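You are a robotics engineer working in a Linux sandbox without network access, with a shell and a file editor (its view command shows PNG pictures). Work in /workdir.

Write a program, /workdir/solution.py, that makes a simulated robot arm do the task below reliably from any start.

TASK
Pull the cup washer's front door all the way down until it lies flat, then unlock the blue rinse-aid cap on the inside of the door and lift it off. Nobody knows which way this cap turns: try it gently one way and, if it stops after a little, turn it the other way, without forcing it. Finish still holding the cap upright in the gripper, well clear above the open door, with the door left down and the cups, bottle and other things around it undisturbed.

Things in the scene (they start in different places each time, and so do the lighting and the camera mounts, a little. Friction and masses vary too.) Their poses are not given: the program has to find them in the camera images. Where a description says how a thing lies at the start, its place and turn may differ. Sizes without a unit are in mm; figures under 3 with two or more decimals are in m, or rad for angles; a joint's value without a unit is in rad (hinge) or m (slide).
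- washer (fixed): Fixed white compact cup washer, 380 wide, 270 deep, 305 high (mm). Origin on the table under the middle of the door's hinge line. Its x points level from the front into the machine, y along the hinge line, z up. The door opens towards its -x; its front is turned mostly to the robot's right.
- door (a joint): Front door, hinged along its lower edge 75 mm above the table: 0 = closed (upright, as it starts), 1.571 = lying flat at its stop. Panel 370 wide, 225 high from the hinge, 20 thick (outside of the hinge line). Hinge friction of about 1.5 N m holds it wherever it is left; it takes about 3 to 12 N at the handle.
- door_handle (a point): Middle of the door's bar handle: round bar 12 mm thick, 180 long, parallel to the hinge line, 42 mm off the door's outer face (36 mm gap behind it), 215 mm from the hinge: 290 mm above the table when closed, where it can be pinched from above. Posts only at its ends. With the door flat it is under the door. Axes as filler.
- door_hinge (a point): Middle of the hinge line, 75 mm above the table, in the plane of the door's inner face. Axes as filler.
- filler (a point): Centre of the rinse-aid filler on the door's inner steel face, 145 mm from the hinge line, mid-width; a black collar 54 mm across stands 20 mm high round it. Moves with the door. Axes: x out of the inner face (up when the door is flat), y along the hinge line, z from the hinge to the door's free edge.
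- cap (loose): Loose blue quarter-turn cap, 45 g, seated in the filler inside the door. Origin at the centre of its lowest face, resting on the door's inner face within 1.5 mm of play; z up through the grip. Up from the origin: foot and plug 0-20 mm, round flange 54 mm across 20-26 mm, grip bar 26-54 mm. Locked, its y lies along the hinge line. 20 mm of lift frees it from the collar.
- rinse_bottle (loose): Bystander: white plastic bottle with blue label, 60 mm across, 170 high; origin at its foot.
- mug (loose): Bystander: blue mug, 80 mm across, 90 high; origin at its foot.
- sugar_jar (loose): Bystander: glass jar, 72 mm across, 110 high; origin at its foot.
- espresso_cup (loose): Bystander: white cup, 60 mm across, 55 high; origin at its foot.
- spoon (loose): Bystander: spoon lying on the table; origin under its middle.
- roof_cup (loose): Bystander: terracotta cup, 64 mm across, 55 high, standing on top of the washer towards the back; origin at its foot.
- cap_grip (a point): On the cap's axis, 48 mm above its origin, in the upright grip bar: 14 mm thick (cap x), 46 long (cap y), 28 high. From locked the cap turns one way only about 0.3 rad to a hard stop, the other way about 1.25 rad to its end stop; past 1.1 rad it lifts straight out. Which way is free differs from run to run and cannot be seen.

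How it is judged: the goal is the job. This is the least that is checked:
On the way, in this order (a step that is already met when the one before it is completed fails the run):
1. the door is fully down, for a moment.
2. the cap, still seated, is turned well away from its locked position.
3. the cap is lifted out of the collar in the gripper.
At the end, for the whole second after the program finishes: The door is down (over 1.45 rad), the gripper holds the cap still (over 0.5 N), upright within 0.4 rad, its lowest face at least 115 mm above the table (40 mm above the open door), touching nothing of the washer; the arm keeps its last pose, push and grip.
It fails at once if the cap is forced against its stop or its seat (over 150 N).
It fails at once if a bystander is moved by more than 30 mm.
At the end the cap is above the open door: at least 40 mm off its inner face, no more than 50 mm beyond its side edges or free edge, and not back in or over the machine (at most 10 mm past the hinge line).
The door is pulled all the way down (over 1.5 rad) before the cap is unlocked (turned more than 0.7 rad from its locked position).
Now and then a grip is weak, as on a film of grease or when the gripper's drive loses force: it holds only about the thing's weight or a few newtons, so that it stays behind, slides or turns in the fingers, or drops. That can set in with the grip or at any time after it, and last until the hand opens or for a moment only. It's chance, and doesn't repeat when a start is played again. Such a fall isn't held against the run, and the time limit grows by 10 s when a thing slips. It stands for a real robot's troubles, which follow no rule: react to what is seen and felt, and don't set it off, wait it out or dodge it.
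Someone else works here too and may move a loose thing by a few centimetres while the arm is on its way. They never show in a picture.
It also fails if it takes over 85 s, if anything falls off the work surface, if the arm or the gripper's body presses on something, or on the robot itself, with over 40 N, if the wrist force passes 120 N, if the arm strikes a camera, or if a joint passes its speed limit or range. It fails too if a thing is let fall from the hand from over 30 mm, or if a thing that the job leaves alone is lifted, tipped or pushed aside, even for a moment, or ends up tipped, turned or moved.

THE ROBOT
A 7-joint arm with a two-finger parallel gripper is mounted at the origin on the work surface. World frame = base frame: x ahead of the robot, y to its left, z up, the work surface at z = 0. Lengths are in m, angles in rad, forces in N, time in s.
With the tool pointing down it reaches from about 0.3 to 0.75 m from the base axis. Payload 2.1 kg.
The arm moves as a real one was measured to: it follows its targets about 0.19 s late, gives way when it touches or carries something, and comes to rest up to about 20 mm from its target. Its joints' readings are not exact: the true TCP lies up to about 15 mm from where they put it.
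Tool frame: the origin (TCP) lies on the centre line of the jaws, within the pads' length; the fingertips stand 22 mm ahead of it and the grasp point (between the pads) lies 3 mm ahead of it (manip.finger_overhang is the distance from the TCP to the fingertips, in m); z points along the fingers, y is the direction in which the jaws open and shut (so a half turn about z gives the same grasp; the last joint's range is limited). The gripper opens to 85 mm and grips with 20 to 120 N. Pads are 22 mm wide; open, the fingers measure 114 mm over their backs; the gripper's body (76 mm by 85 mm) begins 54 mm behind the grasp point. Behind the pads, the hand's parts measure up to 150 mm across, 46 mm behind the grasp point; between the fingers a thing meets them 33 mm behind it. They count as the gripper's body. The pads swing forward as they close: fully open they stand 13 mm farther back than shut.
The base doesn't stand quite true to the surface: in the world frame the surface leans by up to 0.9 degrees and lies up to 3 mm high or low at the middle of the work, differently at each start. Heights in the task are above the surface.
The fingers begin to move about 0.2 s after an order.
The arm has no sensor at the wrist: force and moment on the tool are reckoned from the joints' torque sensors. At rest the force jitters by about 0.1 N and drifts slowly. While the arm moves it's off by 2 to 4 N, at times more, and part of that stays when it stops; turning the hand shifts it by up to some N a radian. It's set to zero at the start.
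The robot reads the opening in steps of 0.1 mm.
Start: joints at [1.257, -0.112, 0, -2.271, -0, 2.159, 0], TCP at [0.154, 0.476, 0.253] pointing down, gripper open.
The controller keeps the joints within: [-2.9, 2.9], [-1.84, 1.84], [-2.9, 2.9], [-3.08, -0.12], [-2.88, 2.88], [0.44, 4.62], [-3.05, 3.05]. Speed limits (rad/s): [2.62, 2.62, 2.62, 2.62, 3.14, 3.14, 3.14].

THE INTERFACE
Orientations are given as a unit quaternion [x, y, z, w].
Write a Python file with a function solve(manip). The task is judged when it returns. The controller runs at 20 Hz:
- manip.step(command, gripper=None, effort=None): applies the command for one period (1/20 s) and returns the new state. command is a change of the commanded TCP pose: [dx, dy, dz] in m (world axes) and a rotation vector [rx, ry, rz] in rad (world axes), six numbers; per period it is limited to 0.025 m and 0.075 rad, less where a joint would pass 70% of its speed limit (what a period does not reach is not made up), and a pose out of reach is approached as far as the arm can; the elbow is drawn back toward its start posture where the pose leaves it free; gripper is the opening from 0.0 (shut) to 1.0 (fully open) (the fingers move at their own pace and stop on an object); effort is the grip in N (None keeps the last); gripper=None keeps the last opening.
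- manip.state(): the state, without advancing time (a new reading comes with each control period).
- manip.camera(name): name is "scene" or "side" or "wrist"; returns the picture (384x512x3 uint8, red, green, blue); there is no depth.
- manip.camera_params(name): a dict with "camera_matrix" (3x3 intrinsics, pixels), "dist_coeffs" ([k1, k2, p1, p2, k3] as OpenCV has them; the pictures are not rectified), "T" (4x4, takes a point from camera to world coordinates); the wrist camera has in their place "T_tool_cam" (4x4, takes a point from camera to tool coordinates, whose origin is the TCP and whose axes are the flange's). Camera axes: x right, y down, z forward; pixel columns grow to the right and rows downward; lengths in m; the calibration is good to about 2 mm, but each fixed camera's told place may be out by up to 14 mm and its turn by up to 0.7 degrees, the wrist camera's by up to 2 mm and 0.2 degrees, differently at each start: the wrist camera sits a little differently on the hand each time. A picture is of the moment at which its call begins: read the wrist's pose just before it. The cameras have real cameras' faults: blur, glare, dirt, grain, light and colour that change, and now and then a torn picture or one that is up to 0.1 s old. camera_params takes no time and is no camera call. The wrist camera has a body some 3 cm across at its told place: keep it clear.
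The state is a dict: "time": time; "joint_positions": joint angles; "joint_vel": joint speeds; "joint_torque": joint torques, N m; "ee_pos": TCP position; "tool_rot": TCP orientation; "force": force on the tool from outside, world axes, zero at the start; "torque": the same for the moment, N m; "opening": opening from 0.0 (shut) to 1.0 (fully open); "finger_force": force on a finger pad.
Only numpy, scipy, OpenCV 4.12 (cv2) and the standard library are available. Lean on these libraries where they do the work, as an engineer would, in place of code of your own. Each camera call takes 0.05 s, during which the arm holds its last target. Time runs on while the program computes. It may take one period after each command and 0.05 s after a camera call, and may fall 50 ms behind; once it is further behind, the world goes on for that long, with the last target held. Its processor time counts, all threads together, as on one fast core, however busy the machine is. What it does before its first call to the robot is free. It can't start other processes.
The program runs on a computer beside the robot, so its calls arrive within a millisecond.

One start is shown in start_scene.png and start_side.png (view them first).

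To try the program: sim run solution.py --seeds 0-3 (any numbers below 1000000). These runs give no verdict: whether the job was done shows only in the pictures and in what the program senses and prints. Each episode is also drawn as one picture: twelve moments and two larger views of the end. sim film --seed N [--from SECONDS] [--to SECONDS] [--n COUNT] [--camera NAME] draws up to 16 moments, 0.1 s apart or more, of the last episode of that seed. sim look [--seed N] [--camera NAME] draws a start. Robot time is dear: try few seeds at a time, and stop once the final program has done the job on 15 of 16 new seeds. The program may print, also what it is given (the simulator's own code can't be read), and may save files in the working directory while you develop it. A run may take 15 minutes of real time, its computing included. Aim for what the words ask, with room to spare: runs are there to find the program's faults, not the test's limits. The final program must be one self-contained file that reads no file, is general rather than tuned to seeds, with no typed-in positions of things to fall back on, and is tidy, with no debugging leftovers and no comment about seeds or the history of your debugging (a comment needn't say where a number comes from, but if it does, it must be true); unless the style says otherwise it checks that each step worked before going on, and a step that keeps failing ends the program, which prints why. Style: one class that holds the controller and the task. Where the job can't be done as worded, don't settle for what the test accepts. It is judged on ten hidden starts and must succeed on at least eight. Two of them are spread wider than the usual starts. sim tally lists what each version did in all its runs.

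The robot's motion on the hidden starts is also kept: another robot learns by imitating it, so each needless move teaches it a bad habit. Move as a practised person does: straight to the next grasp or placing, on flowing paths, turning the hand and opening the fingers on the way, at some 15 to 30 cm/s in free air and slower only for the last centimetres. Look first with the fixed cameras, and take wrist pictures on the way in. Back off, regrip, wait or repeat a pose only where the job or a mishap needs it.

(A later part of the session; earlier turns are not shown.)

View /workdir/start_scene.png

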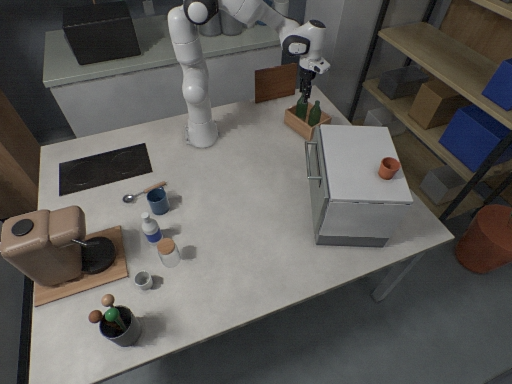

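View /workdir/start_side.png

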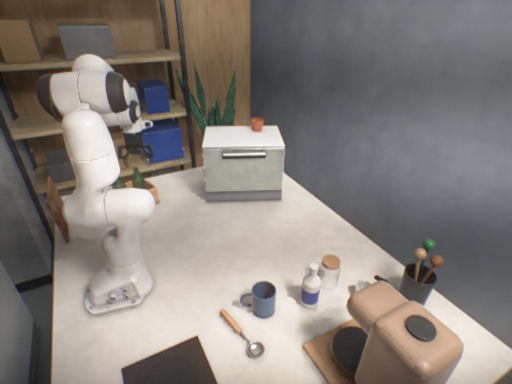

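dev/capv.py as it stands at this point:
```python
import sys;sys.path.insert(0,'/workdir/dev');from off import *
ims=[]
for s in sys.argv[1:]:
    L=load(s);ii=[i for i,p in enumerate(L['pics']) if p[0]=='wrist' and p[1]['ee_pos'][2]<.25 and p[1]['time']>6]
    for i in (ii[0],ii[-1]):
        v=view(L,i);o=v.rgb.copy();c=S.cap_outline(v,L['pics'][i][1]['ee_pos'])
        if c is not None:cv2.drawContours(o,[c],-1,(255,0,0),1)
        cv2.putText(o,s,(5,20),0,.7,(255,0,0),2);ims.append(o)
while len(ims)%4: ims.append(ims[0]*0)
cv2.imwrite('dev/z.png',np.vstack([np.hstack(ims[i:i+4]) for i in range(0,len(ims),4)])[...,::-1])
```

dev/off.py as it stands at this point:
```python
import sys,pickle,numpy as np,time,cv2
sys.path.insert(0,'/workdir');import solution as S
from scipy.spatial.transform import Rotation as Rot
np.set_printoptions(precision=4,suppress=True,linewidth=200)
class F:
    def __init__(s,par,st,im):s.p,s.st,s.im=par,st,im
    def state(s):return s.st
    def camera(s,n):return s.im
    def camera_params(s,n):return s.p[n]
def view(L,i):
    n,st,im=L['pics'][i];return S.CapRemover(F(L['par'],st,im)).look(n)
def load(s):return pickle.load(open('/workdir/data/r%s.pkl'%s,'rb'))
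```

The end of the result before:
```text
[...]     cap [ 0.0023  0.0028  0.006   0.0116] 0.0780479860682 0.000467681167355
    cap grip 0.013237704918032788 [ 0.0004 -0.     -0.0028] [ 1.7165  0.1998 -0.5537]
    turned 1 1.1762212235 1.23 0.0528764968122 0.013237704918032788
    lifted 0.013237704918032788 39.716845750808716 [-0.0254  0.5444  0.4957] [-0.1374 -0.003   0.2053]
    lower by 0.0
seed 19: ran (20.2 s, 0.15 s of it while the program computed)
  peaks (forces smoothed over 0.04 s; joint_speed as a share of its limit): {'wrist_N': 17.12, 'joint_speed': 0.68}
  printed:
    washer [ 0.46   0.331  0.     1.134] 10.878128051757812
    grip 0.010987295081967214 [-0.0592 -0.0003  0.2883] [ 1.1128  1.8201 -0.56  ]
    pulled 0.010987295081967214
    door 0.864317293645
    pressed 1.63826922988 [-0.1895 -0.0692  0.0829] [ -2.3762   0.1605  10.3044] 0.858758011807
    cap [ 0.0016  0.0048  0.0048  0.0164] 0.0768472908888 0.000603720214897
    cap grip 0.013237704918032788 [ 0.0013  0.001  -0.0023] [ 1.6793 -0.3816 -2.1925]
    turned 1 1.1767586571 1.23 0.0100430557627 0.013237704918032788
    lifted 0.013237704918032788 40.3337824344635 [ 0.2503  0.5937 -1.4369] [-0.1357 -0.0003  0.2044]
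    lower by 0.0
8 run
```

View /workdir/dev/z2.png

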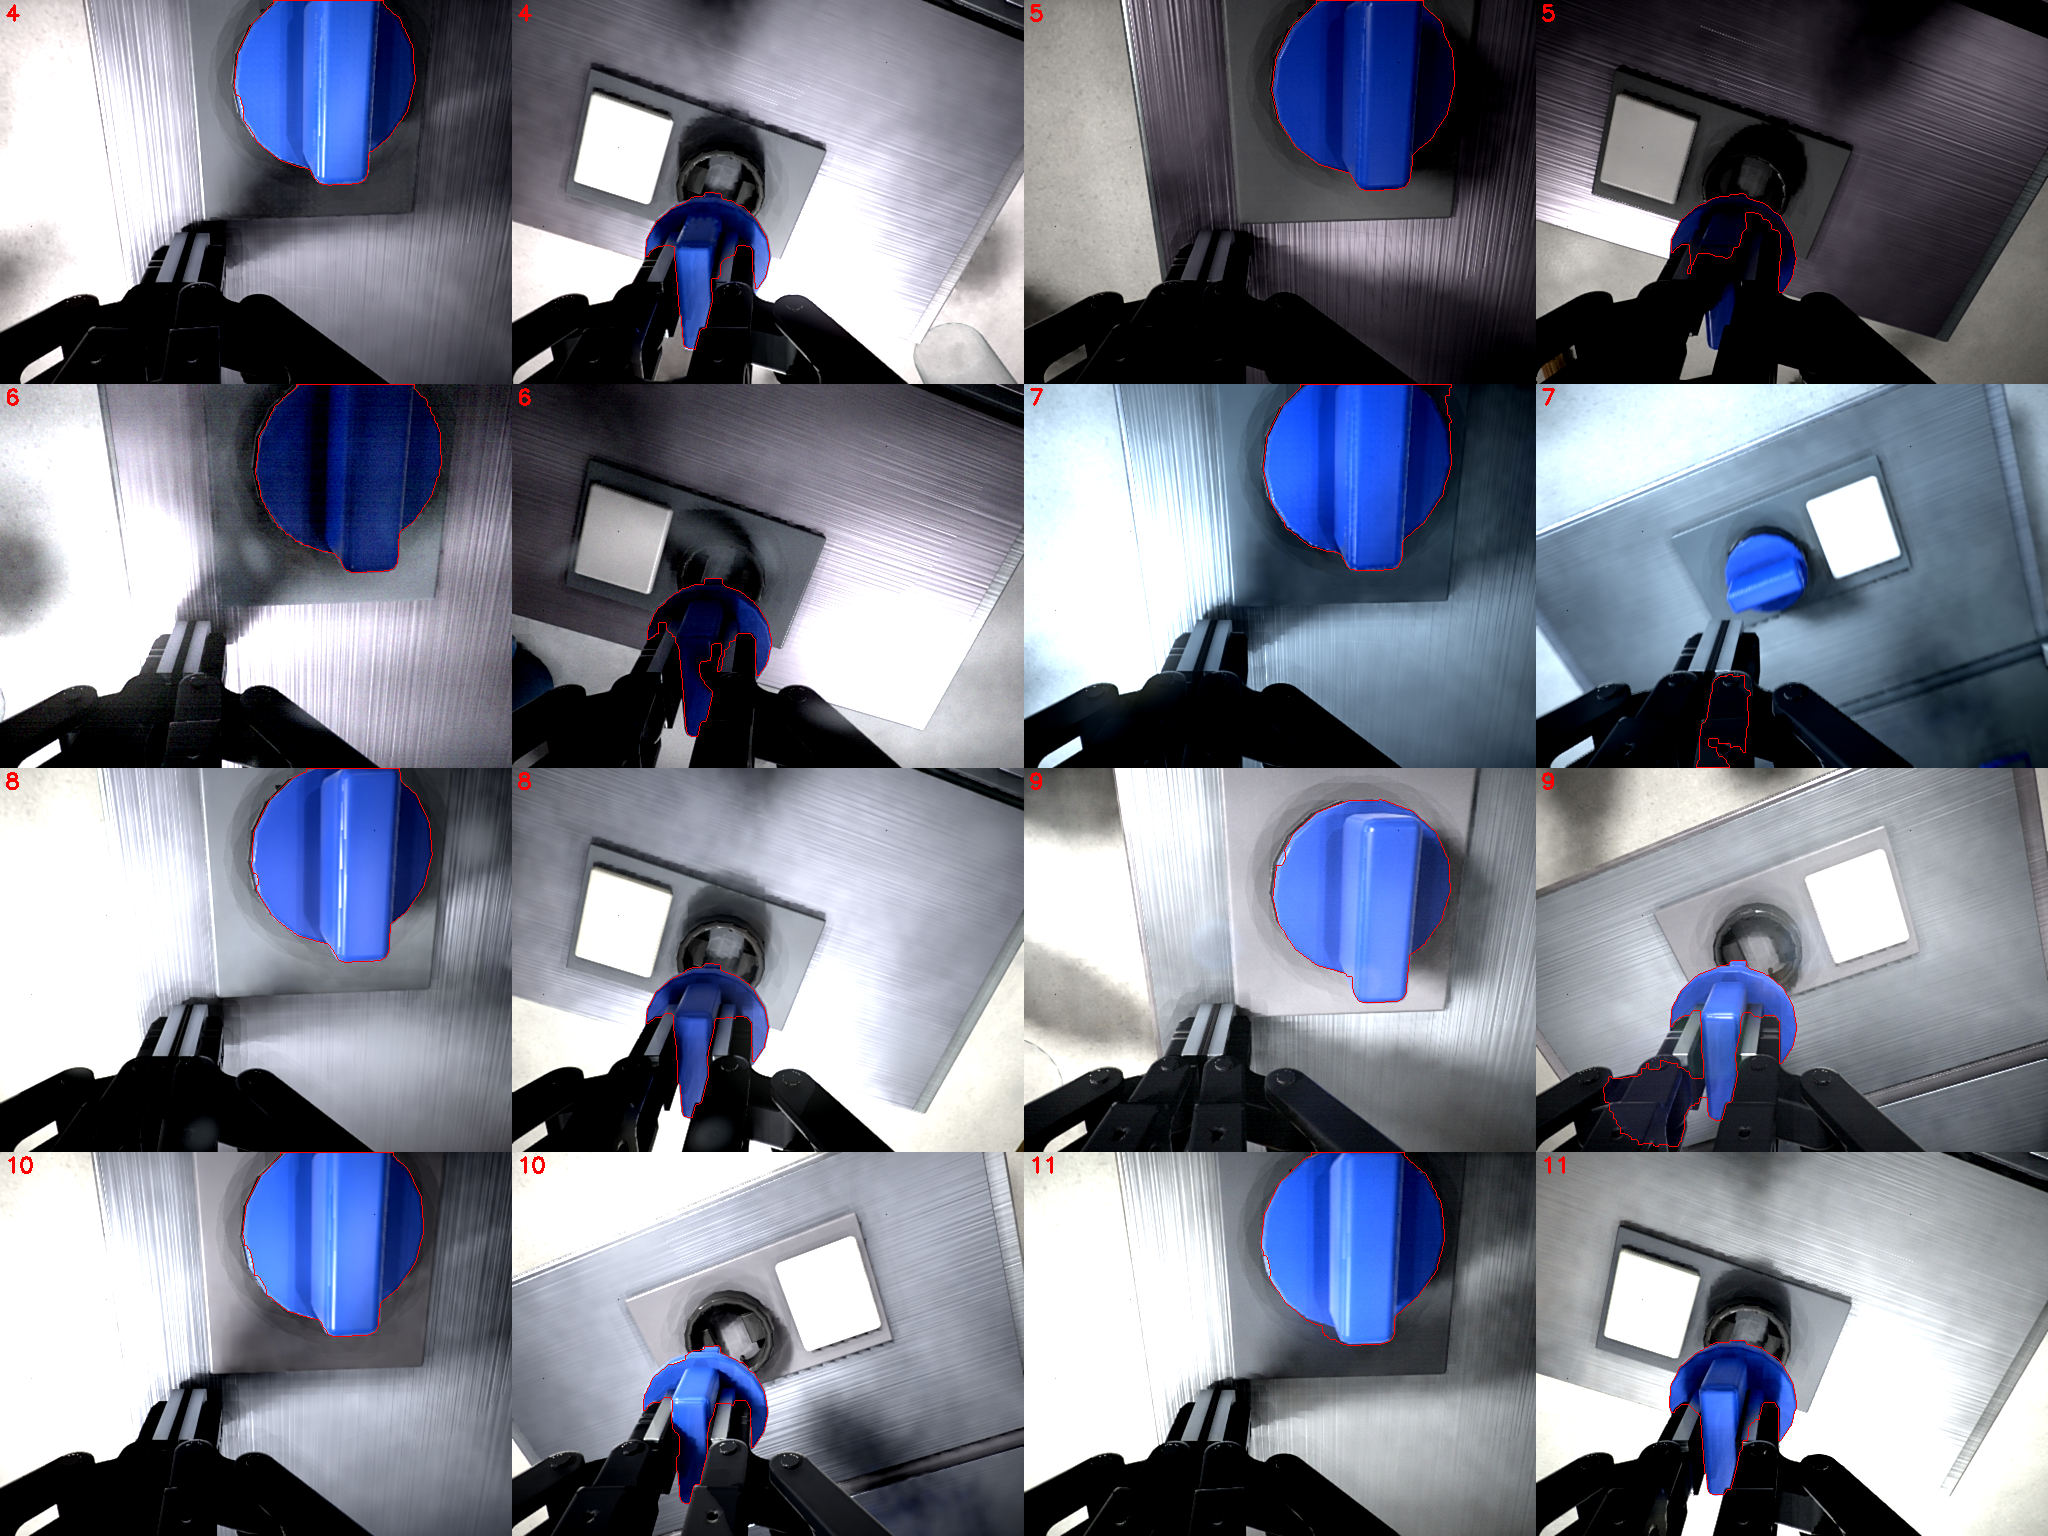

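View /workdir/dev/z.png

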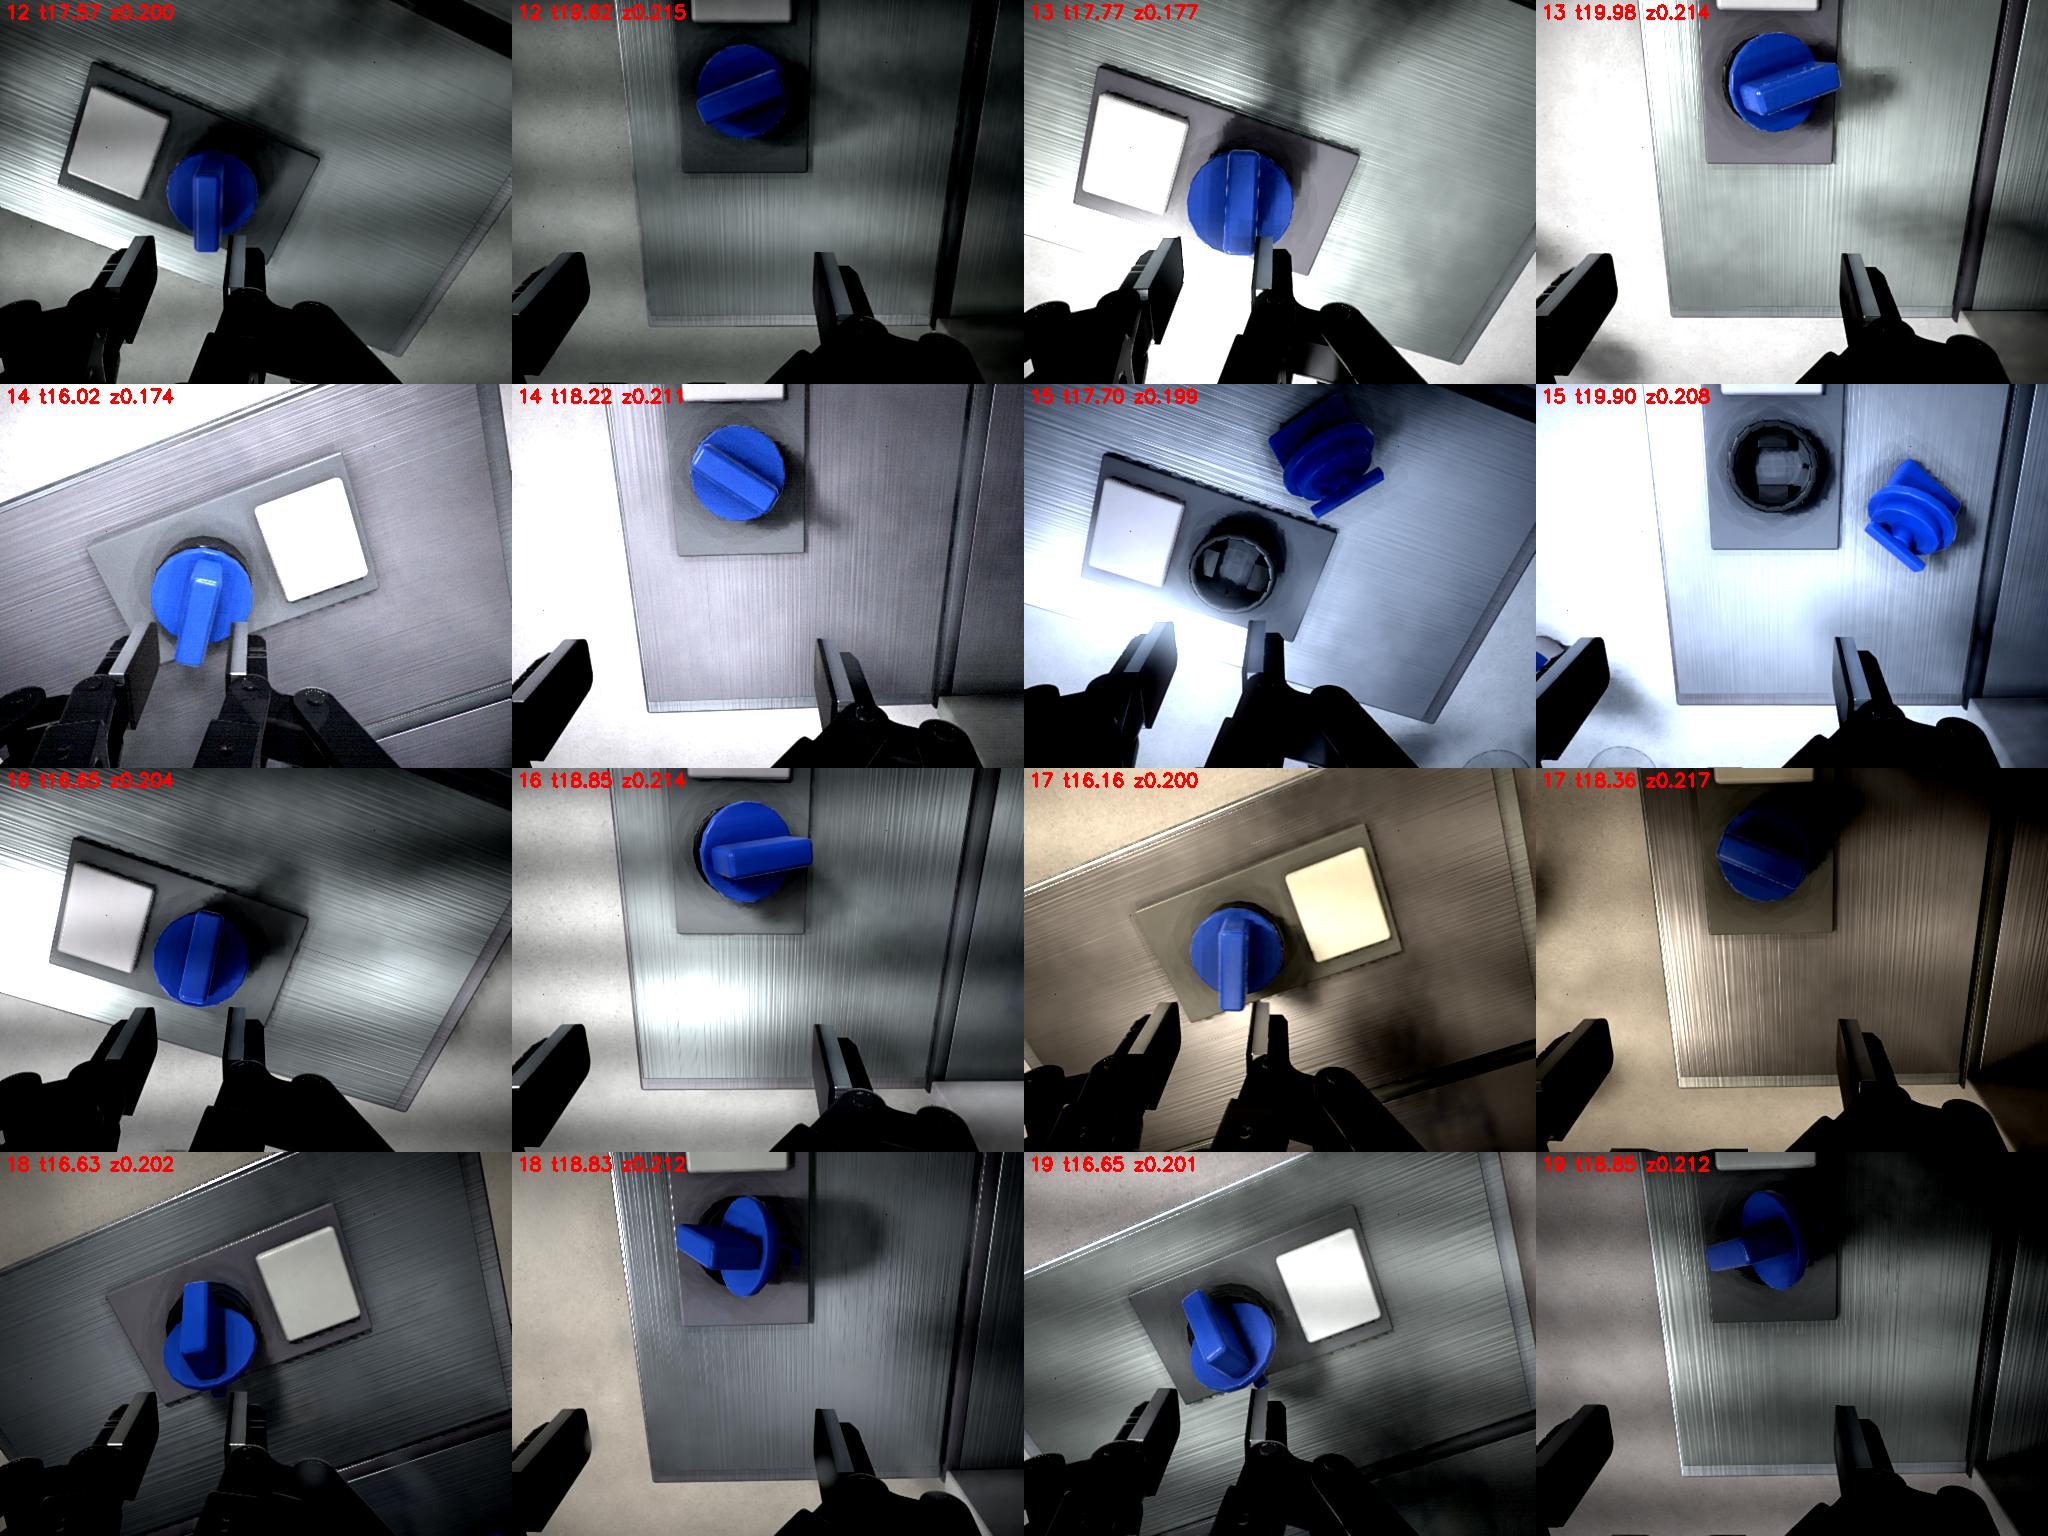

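```bash
cd /workdir; python3 dev/capv.py 14 15 17 19; python3 - <<'E'
import sys;sys.path.insert(0,'dev');from off import *
np.set_printoptions(precision=2)
for s in (19,16,8,18):
    L=load(s);Q=np.array([x[3]['joint_positions'] for x in L['steps']]);V=np.array([x[3]['joint_vel'] for x in L['steps']])
    print(s,Q.min(0),Q.max(0),np.abs(V).max(0), Q[Q[:,3].argmin()])
L=load(17);print([(round(x[3]['time'],1),round(x[3]['finger_force'])) for x in L['steps'][200::4]])
E
sim film --seed 19 --from 0.6 --to 10 --n 16 --camera side
```

View /workdir/dev/z.png

```text
19 [ 0.31 -0.66 -1.19 -2.92 -0.04  1.68 -0.47] [ 1.26  0.09  0.04 -1.98  0.95  2.95  1.29] [1.78 1.1  1.33 1.02 1.   0.93 1.49] [ 0.84 -0.64 -0.89 -2.92  0.75  2.72 -0.28]
16 [-0.15 -0.84 -0.56 -2.56 -0.19  1.56 -1.  ] [ 1.26  0.22  0.03 -2.11  0.81  2.54  1.22] [0.44 0.93 0.58 0.49 0.98 0.74 1.31] [ 0.02 -0.05  0.03 -2.56  0.    2.51 -0.03]
8 [-0.18 -0.29 -0.28 -2.27 -0.04  1.69 -0.64] [ 1.26  0.64  0.08 -1.39  0.96  2.31  1.53] [0.71 0.82 0.24 0.84 1.25 0.74 1.33] [ 1.26 -0.11  0.   -2.27  0.    2.16 -0.  ]
18 [ 0.18 -0.57 -1.06 -2.84 -0.06  1.68 -0.63] [ 1.26  0.08  0.03 -2.03  1.02  2.65  1.23] [1.27 0.94 1.19 0.78 1.   0.57 1.55] [ 0.93 -0.45 -1.06 -2.84  1.01  2.65 -0.63]
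[(10.6, 0), (10.8, 0), (11.0, 0), (11.2, 0), (11.4, 0), (11.6, 0), (11.8, 0), (12.0, 0), (12.2, 40), (12.4, 17), (12.6, 17), (12.8, 17), (13.0, 17), (13.2, 17), (13.4, 17), (13.6, 17), (13.8, 17), (14.0, 17), (14.2, 17), (14.5, 17), (14.7, 17), (14.9, 17), (15.2, 17), (15.4, 17), (15.6, 0), (15.8, 0), (16.0, 0), (16.3, 0), (16.5, 0), (16.7, 0), (16.9, 0), (17.1, 0), (17.3, 0), (17.5, 0), (17.7, 0), (17.9, 0), (18.1, 0), (18.3, 0)]
picture: /workdir/pics/part_0_19.png
```

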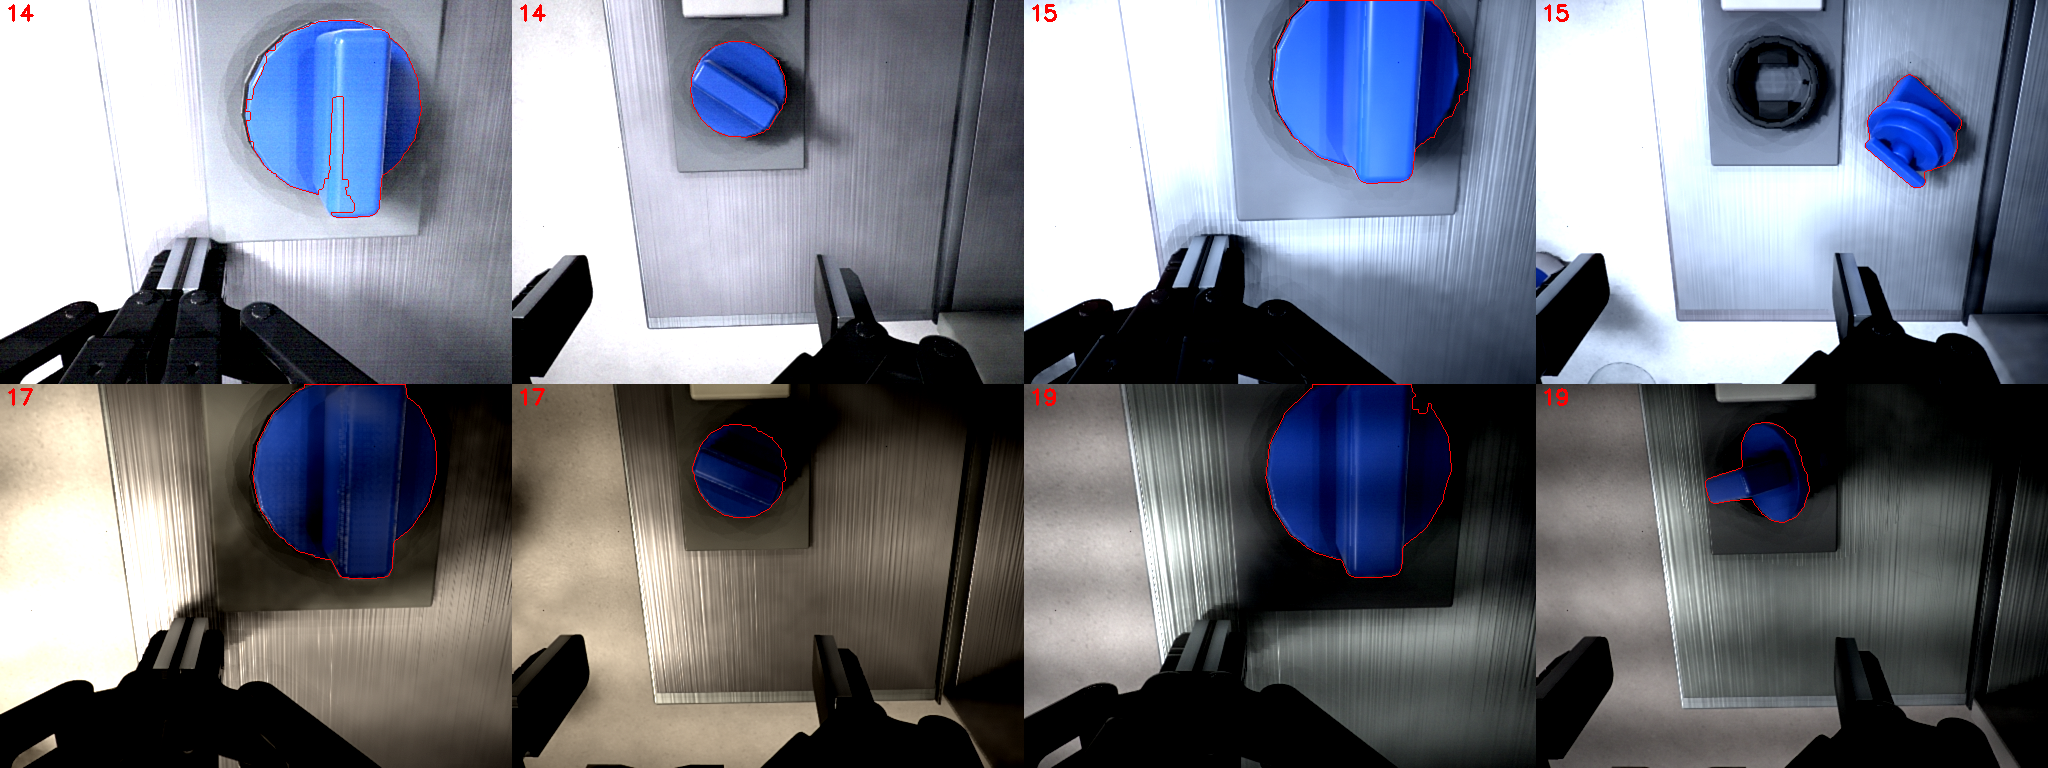

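```bash
cd /workdir; python3 - <<'E'
import sys;sys.path.insert(0,'dev');from off import *
np.set_printoptions(precision=2)
for s in list(range(4,20)):
    if s==7: continue
    L=load(s);st=[x[3] for x in L['steps']]
    i0=[i for i,x in enumerate(st) if x['time']>9 and x['finger_force']>30 and x['opening']>.1][0]
    y=np.array([(Rot.from_quat(x['tool_rot'])*Rot.from_quat(st[i0]['tool_rot']).inv()).as_rotvec()[2] for x in st[i0:]]);T=np.array([x['torque'][2] for x in st[i0:]])
    end=np.argmax(np.abs(y)>1.16);way=np.sign(y[end]);k=np.max(np.nonzero(way*y[:end]<=0)[0],initial=0)
    t=-way*T[k:end+3];r=np.array([t[j]-np.median(t[max(0,j-14):j+1]) for j in range(len(t))]);a=way*y[k:end+3]
    Fz=np.array([x['force'] for x in st[i0:i0+end+30]])
    print(s,way,'excess mid %.2f end %.2f'%(r[(a>.15)&(a<1.1)].max(),r[a>=1.1].max()),'wrong peak %.2f'%(T[0]-T[:max(k,1)].min()),'final',np.abs(y[end+12]).round(3),'lift dFz %.1f'%(Fz[end:,2].min()-Fz[end,2]),'lat %.1f'%np.linalg.norm(Fz[:end,:2]-Fz[0,:2],axis=1).max())
E
```

```text
4 -1.0 excess mid 0.07 end 0.00 wrong peak 0.56 final 1.222 lift dFz -0.2 lat 4.5
5 -1.0 excess mid 0.15 end 0.04 wrong peak 0.61 final 1.225 lift dFz -2.9 lat 4.3
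6 -1.0 excess mid 0.33 end 0.10 wrong peak 0.45 final 1.23 lift dFz -1.6 lat 2.6
8 -1.0 excess mid 0.19 end 0.11 wrong peak 0.61 final 1.23 lift dFz -1.9 lat 7.8
9 1.0 excess mid 0.20 end 0.04 wrong peak 0.00 final 1.209 lift dFz -3.0 lat 3.1
10 1.0 excess mid 0.17 end 0.12 wrong peak 0.00 final 1.207 lift dFz -3.1 lat 3.2
11 -1.0 excess mid 0.06 end 0.00 wrong peak 0.57 final 1.23 lift dFz -6.6 lat 3.4
12 -1.0 excess mid 0.19 end 0.39 wrong peak 0.26 final 1.158 lift dFz -1.6 lat 3.7
13 -1.0 excess mid 0.17 end 0.00 wrong peak 0.51 final 1.223 lift dFz -2.0 lat 3.5
14 1.0 excess mid 0.14 end 0.02 wrong peak 0.00 final 1.209 lift dFz -6.0 lat 4.4
15 -1.0 excess mid 0.13 end 0.14 wrong peak 0.44 final 1.227 lift dFz -2.5 lat 2.6
16 -1.0 excess mid 0.11 end 0.08 wrong peak 0.52 final 1.229 lift dFz -0.8 lat 3.4
17 1.0 excess mid 0.35 end 0.25 wrong peak 0.00 final 1.21 lift dFz -1.3 lat 2.5
18 1.0 excess mid 0.24 end 0.08 wrong peak 0.05 final 1.203 lift dFz -0.9 lat 3.2
19 1.0 excess mid 0.07 end -0.01 wrong peak 0.00 final 1.204 lift dFz -2.5 lat 2.9
```

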